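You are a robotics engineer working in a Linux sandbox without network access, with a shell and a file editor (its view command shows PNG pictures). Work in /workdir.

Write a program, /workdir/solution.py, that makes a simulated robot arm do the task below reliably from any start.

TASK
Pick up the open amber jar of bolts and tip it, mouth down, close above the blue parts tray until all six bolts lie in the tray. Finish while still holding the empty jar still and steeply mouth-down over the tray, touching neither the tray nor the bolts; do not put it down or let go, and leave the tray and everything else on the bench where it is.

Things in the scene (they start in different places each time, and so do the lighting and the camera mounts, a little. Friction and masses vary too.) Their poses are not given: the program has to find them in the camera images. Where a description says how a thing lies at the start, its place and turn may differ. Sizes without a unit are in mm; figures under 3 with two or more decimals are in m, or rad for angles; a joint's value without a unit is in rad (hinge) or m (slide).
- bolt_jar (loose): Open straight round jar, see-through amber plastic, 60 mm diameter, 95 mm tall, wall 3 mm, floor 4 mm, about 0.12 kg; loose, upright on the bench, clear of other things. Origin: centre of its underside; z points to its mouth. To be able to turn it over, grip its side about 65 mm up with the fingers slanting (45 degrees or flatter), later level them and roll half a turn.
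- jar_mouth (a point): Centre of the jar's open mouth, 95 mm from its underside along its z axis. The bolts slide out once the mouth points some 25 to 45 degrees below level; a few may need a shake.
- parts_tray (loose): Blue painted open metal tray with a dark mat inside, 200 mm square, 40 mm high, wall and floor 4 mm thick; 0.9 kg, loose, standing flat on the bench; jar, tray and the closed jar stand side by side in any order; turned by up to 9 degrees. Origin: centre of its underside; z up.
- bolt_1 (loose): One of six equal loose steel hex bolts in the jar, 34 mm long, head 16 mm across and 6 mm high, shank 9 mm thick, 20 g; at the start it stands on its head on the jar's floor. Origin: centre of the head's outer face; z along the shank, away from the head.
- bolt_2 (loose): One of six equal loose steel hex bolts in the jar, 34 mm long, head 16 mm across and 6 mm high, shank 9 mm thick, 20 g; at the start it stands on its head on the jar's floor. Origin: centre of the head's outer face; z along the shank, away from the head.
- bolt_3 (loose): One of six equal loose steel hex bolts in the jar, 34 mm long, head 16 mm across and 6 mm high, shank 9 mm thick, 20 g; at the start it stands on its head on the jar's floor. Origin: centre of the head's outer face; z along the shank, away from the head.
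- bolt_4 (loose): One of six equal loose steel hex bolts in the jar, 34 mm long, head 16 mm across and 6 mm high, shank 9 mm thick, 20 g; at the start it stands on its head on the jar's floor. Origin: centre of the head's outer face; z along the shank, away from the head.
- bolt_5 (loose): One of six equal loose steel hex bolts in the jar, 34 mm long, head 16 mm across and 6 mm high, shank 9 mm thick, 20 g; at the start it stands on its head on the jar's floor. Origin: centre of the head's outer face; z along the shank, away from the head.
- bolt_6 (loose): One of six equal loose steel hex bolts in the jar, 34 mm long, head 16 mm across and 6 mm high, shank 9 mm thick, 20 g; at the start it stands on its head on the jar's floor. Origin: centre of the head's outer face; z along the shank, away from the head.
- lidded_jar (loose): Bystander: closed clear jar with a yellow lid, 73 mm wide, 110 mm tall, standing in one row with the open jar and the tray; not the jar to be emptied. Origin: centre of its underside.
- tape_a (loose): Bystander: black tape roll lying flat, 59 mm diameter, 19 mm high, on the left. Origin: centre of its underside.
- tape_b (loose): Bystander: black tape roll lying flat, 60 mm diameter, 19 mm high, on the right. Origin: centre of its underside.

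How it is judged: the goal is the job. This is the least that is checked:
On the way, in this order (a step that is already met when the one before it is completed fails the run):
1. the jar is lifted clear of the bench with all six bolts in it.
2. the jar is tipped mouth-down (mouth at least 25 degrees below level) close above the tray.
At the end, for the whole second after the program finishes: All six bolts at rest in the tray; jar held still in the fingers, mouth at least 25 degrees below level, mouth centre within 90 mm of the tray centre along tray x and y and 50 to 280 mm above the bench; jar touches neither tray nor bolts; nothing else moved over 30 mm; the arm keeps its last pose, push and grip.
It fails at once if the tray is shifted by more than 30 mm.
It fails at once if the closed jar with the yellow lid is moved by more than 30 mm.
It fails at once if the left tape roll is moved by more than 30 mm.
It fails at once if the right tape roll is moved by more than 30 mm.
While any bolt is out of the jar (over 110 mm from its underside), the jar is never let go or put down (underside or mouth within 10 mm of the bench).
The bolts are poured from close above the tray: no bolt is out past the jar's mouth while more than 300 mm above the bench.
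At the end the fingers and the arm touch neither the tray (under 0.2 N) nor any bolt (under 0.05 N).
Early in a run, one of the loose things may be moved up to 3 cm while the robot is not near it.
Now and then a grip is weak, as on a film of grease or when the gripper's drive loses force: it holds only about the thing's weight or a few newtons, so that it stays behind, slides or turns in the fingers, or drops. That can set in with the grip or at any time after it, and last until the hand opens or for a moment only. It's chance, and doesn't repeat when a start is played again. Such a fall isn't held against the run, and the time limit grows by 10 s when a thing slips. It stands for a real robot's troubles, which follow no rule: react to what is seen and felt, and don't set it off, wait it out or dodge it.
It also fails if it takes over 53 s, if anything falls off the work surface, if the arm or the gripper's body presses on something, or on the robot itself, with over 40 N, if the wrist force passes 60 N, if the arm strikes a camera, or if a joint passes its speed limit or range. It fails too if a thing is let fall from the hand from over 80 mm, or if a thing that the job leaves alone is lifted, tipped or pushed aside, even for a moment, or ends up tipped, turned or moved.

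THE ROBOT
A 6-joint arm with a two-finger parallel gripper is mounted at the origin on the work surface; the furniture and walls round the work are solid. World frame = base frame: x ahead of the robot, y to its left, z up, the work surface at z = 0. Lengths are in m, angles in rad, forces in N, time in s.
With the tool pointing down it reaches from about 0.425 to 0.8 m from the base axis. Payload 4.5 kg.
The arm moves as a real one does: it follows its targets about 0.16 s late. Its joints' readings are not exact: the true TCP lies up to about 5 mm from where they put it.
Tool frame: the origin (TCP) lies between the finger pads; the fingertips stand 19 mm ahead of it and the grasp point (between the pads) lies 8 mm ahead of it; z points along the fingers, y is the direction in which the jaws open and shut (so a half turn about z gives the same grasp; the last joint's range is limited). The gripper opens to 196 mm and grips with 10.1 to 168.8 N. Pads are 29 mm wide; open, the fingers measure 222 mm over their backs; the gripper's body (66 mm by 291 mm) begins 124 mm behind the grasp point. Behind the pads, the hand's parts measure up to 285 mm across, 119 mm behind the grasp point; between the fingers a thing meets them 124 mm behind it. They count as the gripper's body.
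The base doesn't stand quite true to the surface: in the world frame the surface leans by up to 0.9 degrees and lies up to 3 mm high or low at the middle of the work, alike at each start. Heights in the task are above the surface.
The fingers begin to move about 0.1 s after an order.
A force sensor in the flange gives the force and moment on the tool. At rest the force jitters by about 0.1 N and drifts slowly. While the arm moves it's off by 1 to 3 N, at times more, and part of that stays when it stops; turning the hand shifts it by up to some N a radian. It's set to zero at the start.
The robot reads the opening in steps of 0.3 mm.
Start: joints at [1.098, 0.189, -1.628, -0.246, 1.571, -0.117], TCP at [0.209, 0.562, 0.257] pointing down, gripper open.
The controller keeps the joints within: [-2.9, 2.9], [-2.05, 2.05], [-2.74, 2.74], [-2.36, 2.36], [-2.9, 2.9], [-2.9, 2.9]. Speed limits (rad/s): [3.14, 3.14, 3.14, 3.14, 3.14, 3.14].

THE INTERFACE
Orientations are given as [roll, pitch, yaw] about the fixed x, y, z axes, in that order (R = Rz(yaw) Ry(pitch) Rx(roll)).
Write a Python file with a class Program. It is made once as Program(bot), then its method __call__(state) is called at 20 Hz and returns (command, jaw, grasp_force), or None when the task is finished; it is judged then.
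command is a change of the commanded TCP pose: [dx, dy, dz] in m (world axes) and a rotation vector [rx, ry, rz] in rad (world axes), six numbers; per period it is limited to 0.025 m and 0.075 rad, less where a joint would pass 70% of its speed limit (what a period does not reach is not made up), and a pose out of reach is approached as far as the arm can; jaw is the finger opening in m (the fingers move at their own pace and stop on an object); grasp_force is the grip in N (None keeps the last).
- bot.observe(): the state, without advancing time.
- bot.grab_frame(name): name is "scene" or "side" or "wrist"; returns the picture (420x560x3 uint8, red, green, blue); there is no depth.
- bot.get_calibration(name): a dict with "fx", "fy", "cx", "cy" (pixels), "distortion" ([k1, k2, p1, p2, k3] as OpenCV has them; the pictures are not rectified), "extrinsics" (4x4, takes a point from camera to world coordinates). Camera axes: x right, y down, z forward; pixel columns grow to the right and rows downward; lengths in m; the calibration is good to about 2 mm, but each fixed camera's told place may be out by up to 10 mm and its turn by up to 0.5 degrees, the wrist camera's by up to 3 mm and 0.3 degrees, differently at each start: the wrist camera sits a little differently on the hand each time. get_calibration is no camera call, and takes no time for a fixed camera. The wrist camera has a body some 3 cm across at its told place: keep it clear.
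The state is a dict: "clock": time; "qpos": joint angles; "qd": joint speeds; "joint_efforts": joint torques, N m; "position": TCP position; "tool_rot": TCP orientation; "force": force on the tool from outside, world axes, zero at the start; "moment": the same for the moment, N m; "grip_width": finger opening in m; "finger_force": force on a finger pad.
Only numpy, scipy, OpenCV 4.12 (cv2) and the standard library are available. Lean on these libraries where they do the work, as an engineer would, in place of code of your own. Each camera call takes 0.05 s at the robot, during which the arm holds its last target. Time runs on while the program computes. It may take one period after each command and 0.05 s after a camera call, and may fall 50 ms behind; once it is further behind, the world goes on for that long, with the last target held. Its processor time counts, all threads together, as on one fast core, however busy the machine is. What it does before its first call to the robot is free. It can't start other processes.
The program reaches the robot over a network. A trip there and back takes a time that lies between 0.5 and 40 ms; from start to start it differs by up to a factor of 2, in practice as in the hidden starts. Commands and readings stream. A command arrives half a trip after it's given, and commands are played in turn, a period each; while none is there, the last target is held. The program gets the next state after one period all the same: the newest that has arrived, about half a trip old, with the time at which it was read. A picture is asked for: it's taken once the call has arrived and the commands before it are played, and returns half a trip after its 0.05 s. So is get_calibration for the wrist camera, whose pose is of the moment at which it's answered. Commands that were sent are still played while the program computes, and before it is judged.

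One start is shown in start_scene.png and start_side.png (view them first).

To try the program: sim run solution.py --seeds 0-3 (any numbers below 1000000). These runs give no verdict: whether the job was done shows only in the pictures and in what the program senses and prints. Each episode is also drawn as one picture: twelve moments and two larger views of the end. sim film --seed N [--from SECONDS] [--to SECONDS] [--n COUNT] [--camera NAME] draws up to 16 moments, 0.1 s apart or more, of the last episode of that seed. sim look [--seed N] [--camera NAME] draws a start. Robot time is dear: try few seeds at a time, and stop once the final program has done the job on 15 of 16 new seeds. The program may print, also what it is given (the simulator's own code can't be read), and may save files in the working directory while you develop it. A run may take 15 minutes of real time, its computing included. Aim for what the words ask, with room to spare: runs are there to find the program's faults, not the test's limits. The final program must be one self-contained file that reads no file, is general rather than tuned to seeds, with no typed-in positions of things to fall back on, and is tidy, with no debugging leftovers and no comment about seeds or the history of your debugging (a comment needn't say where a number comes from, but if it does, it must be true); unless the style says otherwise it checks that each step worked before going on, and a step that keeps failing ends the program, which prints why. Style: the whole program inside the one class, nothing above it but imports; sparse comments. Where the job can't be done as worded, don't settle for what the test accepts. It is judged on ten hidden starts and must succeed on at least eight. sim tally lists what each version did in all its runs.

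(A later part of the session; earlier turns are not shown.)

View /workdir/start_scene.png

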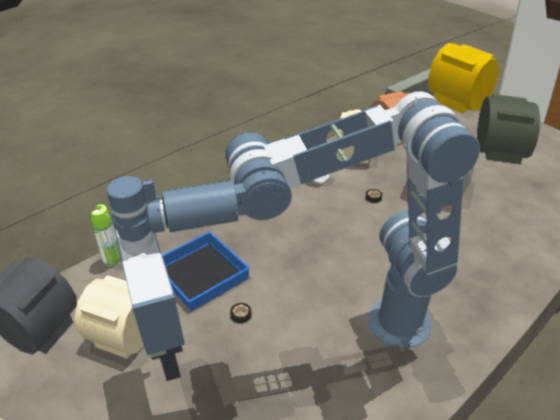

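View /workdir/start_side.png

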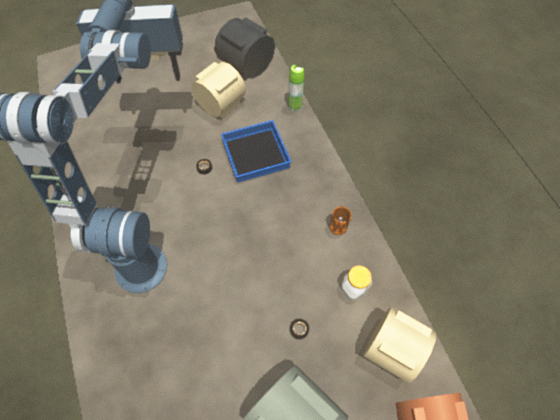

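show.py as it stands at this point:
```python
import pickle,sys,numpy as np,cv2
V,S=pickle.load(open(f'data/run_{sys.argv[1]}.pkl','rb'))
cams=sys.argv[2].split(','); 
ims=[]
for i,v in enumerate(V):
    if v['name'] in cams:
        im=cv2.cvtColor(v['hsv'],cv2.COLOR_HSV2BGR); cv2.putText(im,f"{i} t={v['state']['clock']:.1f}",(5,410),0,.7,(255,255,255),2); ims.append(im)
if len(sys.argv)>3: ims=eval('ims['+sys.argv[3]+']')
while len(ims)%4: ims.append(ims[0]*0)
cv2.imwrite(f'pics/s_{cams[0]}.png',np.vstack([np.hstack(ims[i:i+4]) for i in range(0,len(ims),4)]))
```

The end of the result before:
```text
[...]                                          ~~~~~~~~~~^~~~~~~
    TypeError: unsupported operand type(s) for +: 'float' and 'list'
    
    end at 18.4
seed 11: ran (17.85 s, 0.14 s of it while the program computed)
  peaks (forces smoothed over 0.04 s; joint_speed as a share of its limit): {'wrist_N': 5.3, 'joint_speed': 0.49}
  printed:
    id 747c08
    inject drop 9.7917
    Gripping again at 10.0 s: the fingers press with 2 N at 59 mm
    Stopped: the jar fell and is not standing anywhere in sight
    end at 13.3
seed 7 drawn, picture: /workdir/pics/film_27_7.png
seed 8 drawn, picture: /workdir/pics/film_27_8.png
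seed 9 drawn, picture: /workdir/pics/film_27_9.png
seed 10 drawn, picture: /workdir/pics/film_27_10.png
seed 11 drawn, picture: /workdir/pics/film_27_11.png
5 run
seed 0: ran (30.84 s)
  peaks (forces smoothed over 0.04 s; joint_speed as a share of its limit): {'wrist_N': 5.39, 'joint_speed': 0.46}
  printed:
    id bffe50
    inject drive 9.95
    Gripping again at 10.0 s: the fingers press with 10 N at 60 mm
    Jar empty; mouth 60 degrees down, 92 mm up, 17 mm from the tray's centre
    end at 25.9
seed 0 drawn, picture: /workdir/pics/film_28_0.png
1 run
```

```bash
cd /workdir; cat > st.py <<'E'
import pickle,sys,numpy as np
np.set_printoptions(precision=3,suppress=True,linewidth=200)
V,S=pickle.load(open(f'data/run_{sys.argv[1]}.pkl','rb')); a,b=map(float,sys.argv[2:4])
ev=[(s['clock'],f"{s['position']} F{s['force'].round(1)} w {s['grip_width']*1000:.1f} ff {s['finger_force']:.1f} jaw {s['jaw']}") for s in S[::int(sys.argv[4])]]
ev+=[(v['state']['clock'],f"   view {i} {v['name']} seen {v.get('seen','-')} jar {v['things'].get('jar')}") for i,v in enumerate(V)]
for t,e in sorted(ev,key=lambda e:e[0]):
    if a<=t<=b: print(round(t,2),e)
E
python3 st.py 8dde25 7.3 9.5 1; echo; python3 st.py b05d47 17.5 19.3 1; python3 st.py b05d47 23.5 25 1;  python3 show.py b05d47 wrist :20; cp pics/s_wrist.png pics/a.png; python3 show.py 8dde25 wrist ::2
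```

View /workdir/pics/a.png

View /workdir/pics/s_wrist.png

```text
7.34 [0.558 0.038 0.073] F[-3.9 -0.9 -3.7] w 120.0 ff 0.0 jaw 0.12
7.39 [0.559 0.038 0.07 ] F[-4.4 -0.9 -4.3] w 120.0 ff 0.0 jaw 0.12
7.44 [0.559 0.038 0.068] F[-4.6 -1.  -3.5] w 120.0 ff 0.0 jaw 0.12
7.49 [0.56  0.039 0.066] F[-4.3 -0.9 -3. ] w 120.0 ff 0.0 jaw 0.12
7.54 [0.56  0.039 0.066] F[-4.8 -1.1 -2.3] w 120.0 ff 0.0 jaw 0.0
7.59 [0.56  0.038 0.066] F[-4.7 -1.1 -2.3] w 120.0 ff 0.0 jaw 0.0
7.64 [0.56  0.038 0.066] F[-4.4 -0.9 -2.4] w 120.0 ff 0.0 jaw 0.0
7.69 [0.56  0.038 0.065] F[-4.7 -0.6 -2.5] w 119.1 ff 0.0 jaw 0.0
7.74 [0.56  0.038 0.065] F[-4.7 -1.1 -2.5] w 112.6 ff 0.0 jaw 0.0
7.79 [0.56  0.038 0.065] F[-4.6 -1.  -2.2] w 102.9 ff 0.0 jaw 0.0
7.84 [0.56  0.038 0.065] F[-4.8 -1.1 -2.4] w 92.4 ff 0.0 jaw 0.0
7.89 [0.56  0.038 0.065] F[-4.7 -0.9 -2.2] w 81.5 ff 0.0 jaw 0.0
7.94 [0.56  0.038 0.065] F[-4.6 -1.  -2.2] w 70.3 ff 0.0 jaw 0.0
7.99 [0.56  0.038 0.065] F[-5.6 -1.5 -3. ] w 59.4 ff 2.2 jaw 0.0
8.04 [0.56  0.038 0.065] F[-5.  -1.2 -1.1] w 58.5 ff 69.6 jaw 0.0
8.09 [0.56  0.038 0.065] F[-5.2 -1.5 -1.2] w 58.5 ff 69.6 jaw 0.0
8.14 [0.56  0.038 0.065] F[-5.  -1.4 -0.9] w 58.5 ff 69.6 jaw 0.0
8.19 [0.56  0.038 0.065] F[-5.7 -1.1 -2.2] w 58.2 ff 52.2 jaw 0.0
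8.24 [0.561 0.038 0.065] F[-4.5 -1.5 -1.9] w 58.5 ff 11.4 jaw 0.0
8.29 [0.561 0.038 0.065] F[-4.2 -1.7 -2. ] w 58.5 ff 8.2 jaw 0.0
8.29    view 5 wrist seen [-0.001 -0.001  0.002  0.416] jar [ 0.565  0.042  0.001 -0.029]
8.29    view 6 wrist seen [-0.001 -0.001  0.002  0.41 ] jar [ 0.565  0.042  0.001 -0.029]
8.51 [0.561 0.038 0.065] F[-4.3 -1.4 -1.6] w 58.5 ff 70.0 jaw 0.0
8.56 [0.561 0.038 0.065] F[-4.1 -1.5 -1.7] w 58.5 ff 70.0 jaw 0.0
8.61 [0.561 0.038 0.065] F[-4.3 -1.7 -1.9] w 58.5 ff 70.0 jaw 0.0
8.66 [0.561 0.038 0.065] F[-4.1 -1.3 -2.7] w 59.1 ff 70.0 jaw 0.0
8.71 [0.561 0.038 0.065] F[-4.8 -1.2 -2.5] w 60.6 ff 70.0 jaw 0.0
8.76 [0.561 0.038 0.065] F[-4.6 -1.3 -2.3] w 61.3 ff 70.0 jaw 0.0
8.81 [0.561 0.038 0.065] F[-4.6 -1.1 -2.5] w 61.3 ff 70.0 jaw 0.0
8.86 [0.561 0.038 0.065] F[-4.7 -1.3 -2.3] w 61.6 ff 70.0 jaw 0.0
8.91 [0.561 0.038 0.065] F[-4.7 -1.1 -2.2] w 61.6 ff 70.0 jaw 0.0
8.96 [0.561 0.038 0.065] F[-4.5 -1.2 -2.4] w 61.6 ff 70.0 jaw 0.0
9.01 [0.561 0.038 0.065] F[-4.7 -1.2 -2.5] w 61.6 ff 70.0 jaw 0.0
9.06 [0.561 0.038 0.065] F[-4.7 -1.3 -2.3] w 61.6 ff 70.0 jaw 0.12
9.11 [0.561 0.038 0.065] F[-4.7 -1.  -2.3] w 61.6 ff 0.0 jaw 0.12
9.16 [0.561 0.038 0.065] F[-4.8 -1.2 -2.5] w 61.6 ff 0.0 jaw 0.12
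9.21 [0.561 0.038 0.065] F[-4.9 -1.1 -2.4] w 62.2 ff 0.0 jaw 0.12
9.26 [0.561 0.038 0.065] F[-4.7 -1.4 -2.4] w 69.0 ff 0.0 jaw 0.12
9.31 [0.561 0.038 0.065] F[-4.8 -1.4 -2.4] w 78.7 ff 0.0 jaw 0.12
9.36 [0.561 0.038 0.065] F[-4.8 -1.3 -2.4] w 89.3 ff 0.0 jaw 0.12
9.41 [0.561 0.038 0.065] F[-4.8 -1.2 -2.2] w 100.1 ff 0.0 jaw 0.12
9.46 [0.561 0.038 0.065] F[-4.7 -1.3 -2.4] w 111.0 ff 0.0 jaw 0.12

17.52 [ 0.563 -0.111  0.079] F[2.8 2.  2.4] w 120.0 ff 0.0 jaw 0.12
17.57 [ 0.565 -0.111  0.073] F[2.2 3.2 2.6] w 120.0 ff 0.0 jaw 0.12
17.62 [ 0.566 -0.111  0.069] F[2.5 3.5 2.2] w 120.0 ff 0.0 jaw 0.12
17.67 [ 0.567 -0.111  0.066] F[2.5 3.5 2.8] w 120.0 ff 0.0 jaw 0.12
17.72 [ 0.567 -0.111  0.064] F[2.6 3.5 2.8] w 120.0 ff 0.0 jaw 0.12
17.77 [ 0.568 -0.111  0.064] F[2.7 3.8 2.9] w 120.0 ff 0.0 jaw 0.12
17.82 [ 0.568 -0.111  0.063] F[2.5 3.4 3. ] w 120.0 ff 0.0 jaw 0.0
17.87 [ 0.568 -0.111  0.063] F[2.  3.4 3.1] w 120.0 ff 0.0 jaw 0.0
17.92 [ 0.568 -0.111  0.063] F[2.5 2.7 3.2] w 120.0 ff 0.0 jaw 0.0
17.97 [ 0.568 -0.111  0.063] F[2.5 3.  3.4] w 118.5 ff 0.0 jaw 0.0
18.02 [ 0.568 -0.111  0.063] F[2.6 3.1 3.5] w 111.0 ff 0.0 jaw 0.0
18.07 [ 0.568 -0.111  0.063] F[2.6 3.1 3.3] w 101.1 ff 0.0 jaw 0.0
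18.12 [ 0.568 -0.111  0.063] F[2.4 2.8 3.5] w 90.5 ff 0.0 jaw 0.0
18.17 [ 0.568 -0.111  0.063] F[2.5 3.2 3.6] w 79.6 ff 0.0 jaw 0.0
18.22 [ 0.568 -0.111  0.063] F[2.6 3.1 3.5] w 68.4 ff 0.0 jaw 0.0
18.27 [ 0.568 -0.111  0.063] F[3.2 3.1 4.9] w 59.1 ff 70.2 jaw 0.0
18.32 [ 0.568 -0.111  0.063] F[1.7 2.9 4.5] w 59.1 ff 69.8 jaw 0.0
18.37 [ 0.568 -0.111  0.063] F[2.2 2.9 4.7] w 59.1 ff 69.8 jaw 0.0
18.42 [ 0.568 -0.111  0.063] F[2.1 2.9 4.5] w 59.1 ff 69.8 jaw 0.0
18.47 [ 0.568 -0.111  0.063] F[2.6 2.5 2.2] w 58.2 ff 52.1 jaw 0.0
18.52 [ 0.568 -0.111  0.063] F[2.6 2.8 3.9] w 58.5 ff 11.6 jaw 0.0
18.57 [ 0.568 -0.111  0.063] F[2.7 2.9 3.7] w 58.5 ff 8.6 jaw 0.0
18.57    view 20 wrist seen [-0.001 -0.001  0.002  0.393] jar [ 0.574 -0.112 -0.001 -0.023]
18.57    view 21 wrist seen [-0.001 -0.001  0.002  0.398] jar [ 0.574 -0.112 -0.001 -0.023]
18.77 [ 0.568 -0.111  0.063] F[2.7 2.7 4. ] w 58.5 ff 8.2 jaw 0.0
18.82 [ 0.568 -0.111  0.063] F[2.9 3.  3.8] w 58.5 ff 8.2 jaw 0.0
18.88 [ 0.568 -0.111  0.063] F[2.5 3.  4. ] w 58.5 ff 8.2 jaw 0.0
18.93 [ 0.568 -0.111  0.063] F[2.9 3.  3.8] w 58.5 ff 8.2 jaw 0.0
18.98 [ 0.568 -0.111  0.063] F[2.5 2.6 3.8] w 58.5 ff 8.2 jaw 0.0
19.02 [ 0.568 -0.111  0.063] F[2.8 2.6 3.9] w 58.5 ff 8.2 jaw 0.0
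19.07 [ 0.568 -0.111  0.063] F[2.7 2.8 4. ] w 58.5 ff 8.2 jaw 0.0
19.12 [ 0.568 -0.111  0.063] F[2.6 2.8 3.8] w 58.5 ff 8.2 jaw 0.0
19.18 [ 0.568 -0.111  0.063] F[2.8 2.8 4.1] w 58.5 ff 8.2 jaw 0.0
19.23 [ 0.568 -0.111  0.063] F[3.  2.7 4.1] w 58.5 ff 8.2 jaw 0.0
19.27 [ 0.568 -0.111  0.063] F[2.9 2.8 3.8] w 58.5 ff 8.2 jaw 0.0
23.54 [ 0.568 -0.112  0.063] F[2.3 2.9 3.4] w 118.5 ff 0.0 jaw 0.0
23.59 [ 0.568 -0.112  0.063] F[2.2 3.  3.6] w 111.0 ff 0.0 jaw 0.0
23.64 [ 0.568 -0.112  0.063] F[2.4 3.1 3.3] w 101.1 ff 0.0 jaw 0.0
23.69 [ 0.568 -0.112  0.063] F[2.4 3.3 3.3] w 90.5 ff 0.0 jaw 0.0
23.74 [ 0.568 -0.112  0.063] F[2.3 3.2 3.6] w 79.6 ff 0.0 jaw 0.0
23.79 [ 0.568 -0.112  0.063] F[2.4 3.3 3.5] w 68.4 ff 0.0 jaw 0.0
23.84 [ 0.568 -0.112  0.063] F[1.3 6.1 9. ] w 58.2 ff 70.4 jaw 0.0
23.89 [ 0.568 -0.112  0.063] F[1.8 2.9 4.4] w 58.2 ff 69.7 jaw 0.0
23.94 [ 0.568 -0.112  0.063] F[1.9 2.9 4.6] w 58.2 ff 69.7 jaw 0.0
23.99 [ 0.568 -0.112  0.063] F[1.9 3.  4.5] w 58.2 ff 69.7 jaw 0.0
24.04 [ 0.568 -0.112  0.063] F[2.  3.1 4.3] w 58.2 ff 69.7 jaw 0.0
24.09 [ 0.568 -0.112  0.063] F[2.  3.2 4.4] w 58.2 ff 69.7 jaw 0.0
24.14 [ 0.568 -0.112  0.063] F[1.9 3.1 4.6] w 58.2 ff 69.7 jaw 0.0
24.14    view 26 wrist seen [-0.001 -0.     0.003  0.399] jar [ 0.574 -0.112 -0.001  0.009]
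24.27 [ 0.568 -0.112  0.063] F[2.5 2.4 4.1] w 58.5 ff 24.7 jaw 0.0
24.32 [ 0.568 -0.112  0.063] F[1.9 2.9 4.6] w 58.5 ff 20.0 jaw 0.0
24.32    view 27 wrist seen [-0.001 -0.001  0.002  0.399] jar [ 0.574 -0.112 -0.001  0.009]
24.45 [ 0.568 -0.112  0.063] F[2.6 3.  2. ] w 58.5 ff 19.4 jaw 0.0
24.5 [ 0.568 -0.111  0.063] F[2.1 3.5 1.7] w 58.5 ff 19.4 jaw 0.0
24.55 [ 0.568 -0.111  0.063] F[2.6 3.  1.6] w 58.5 ff 19.4 jaw 0.0
24.6 [ 0.568 -0.112  0.063] F[2.6 3.2 1.7] w 58.5 ff 19.4 jaw 0.0
24.65 [ 0.568 -0.112  0.063] F[2.8 2.9 1.8] w 58.5 ff 19.4 jaw 0.0
24.7 [ 0.568 -0.112  0.063] F[2.4 3.1 1.5] w 58.5 ff 19.4 jaw 0.0
24.75 [ 0.568 -0.112  0.063] F[2.2 3.2 1.4] w 58.5 ff 19.4 jaw 0.0
24.8 [ 0.568 -0.112  0.064] F[2.3 3.1 1.7] w 58.5 ff 19.4 jaw 0.0
24.85 [ 0.569 -0.112  0.064] F[2.4 3.1 1.8] w 58.5 ff 19.4 jaw 0.0
24.9 [ 0.569 -0.112  0.064] F[2.5 3.  2.5] w 58.5 ff 19.4 jaw 0.0
24.95 [ 0.569 -0.112  0.064] F[2.1 3.3 3.8] w 58.5 ff 19.4 jaw 0.0
25.0 [ 0.569 -0.112  0.064] F[2.3 3.6 4.7] w 58.5 ff 19.4 jaw 0.12
```

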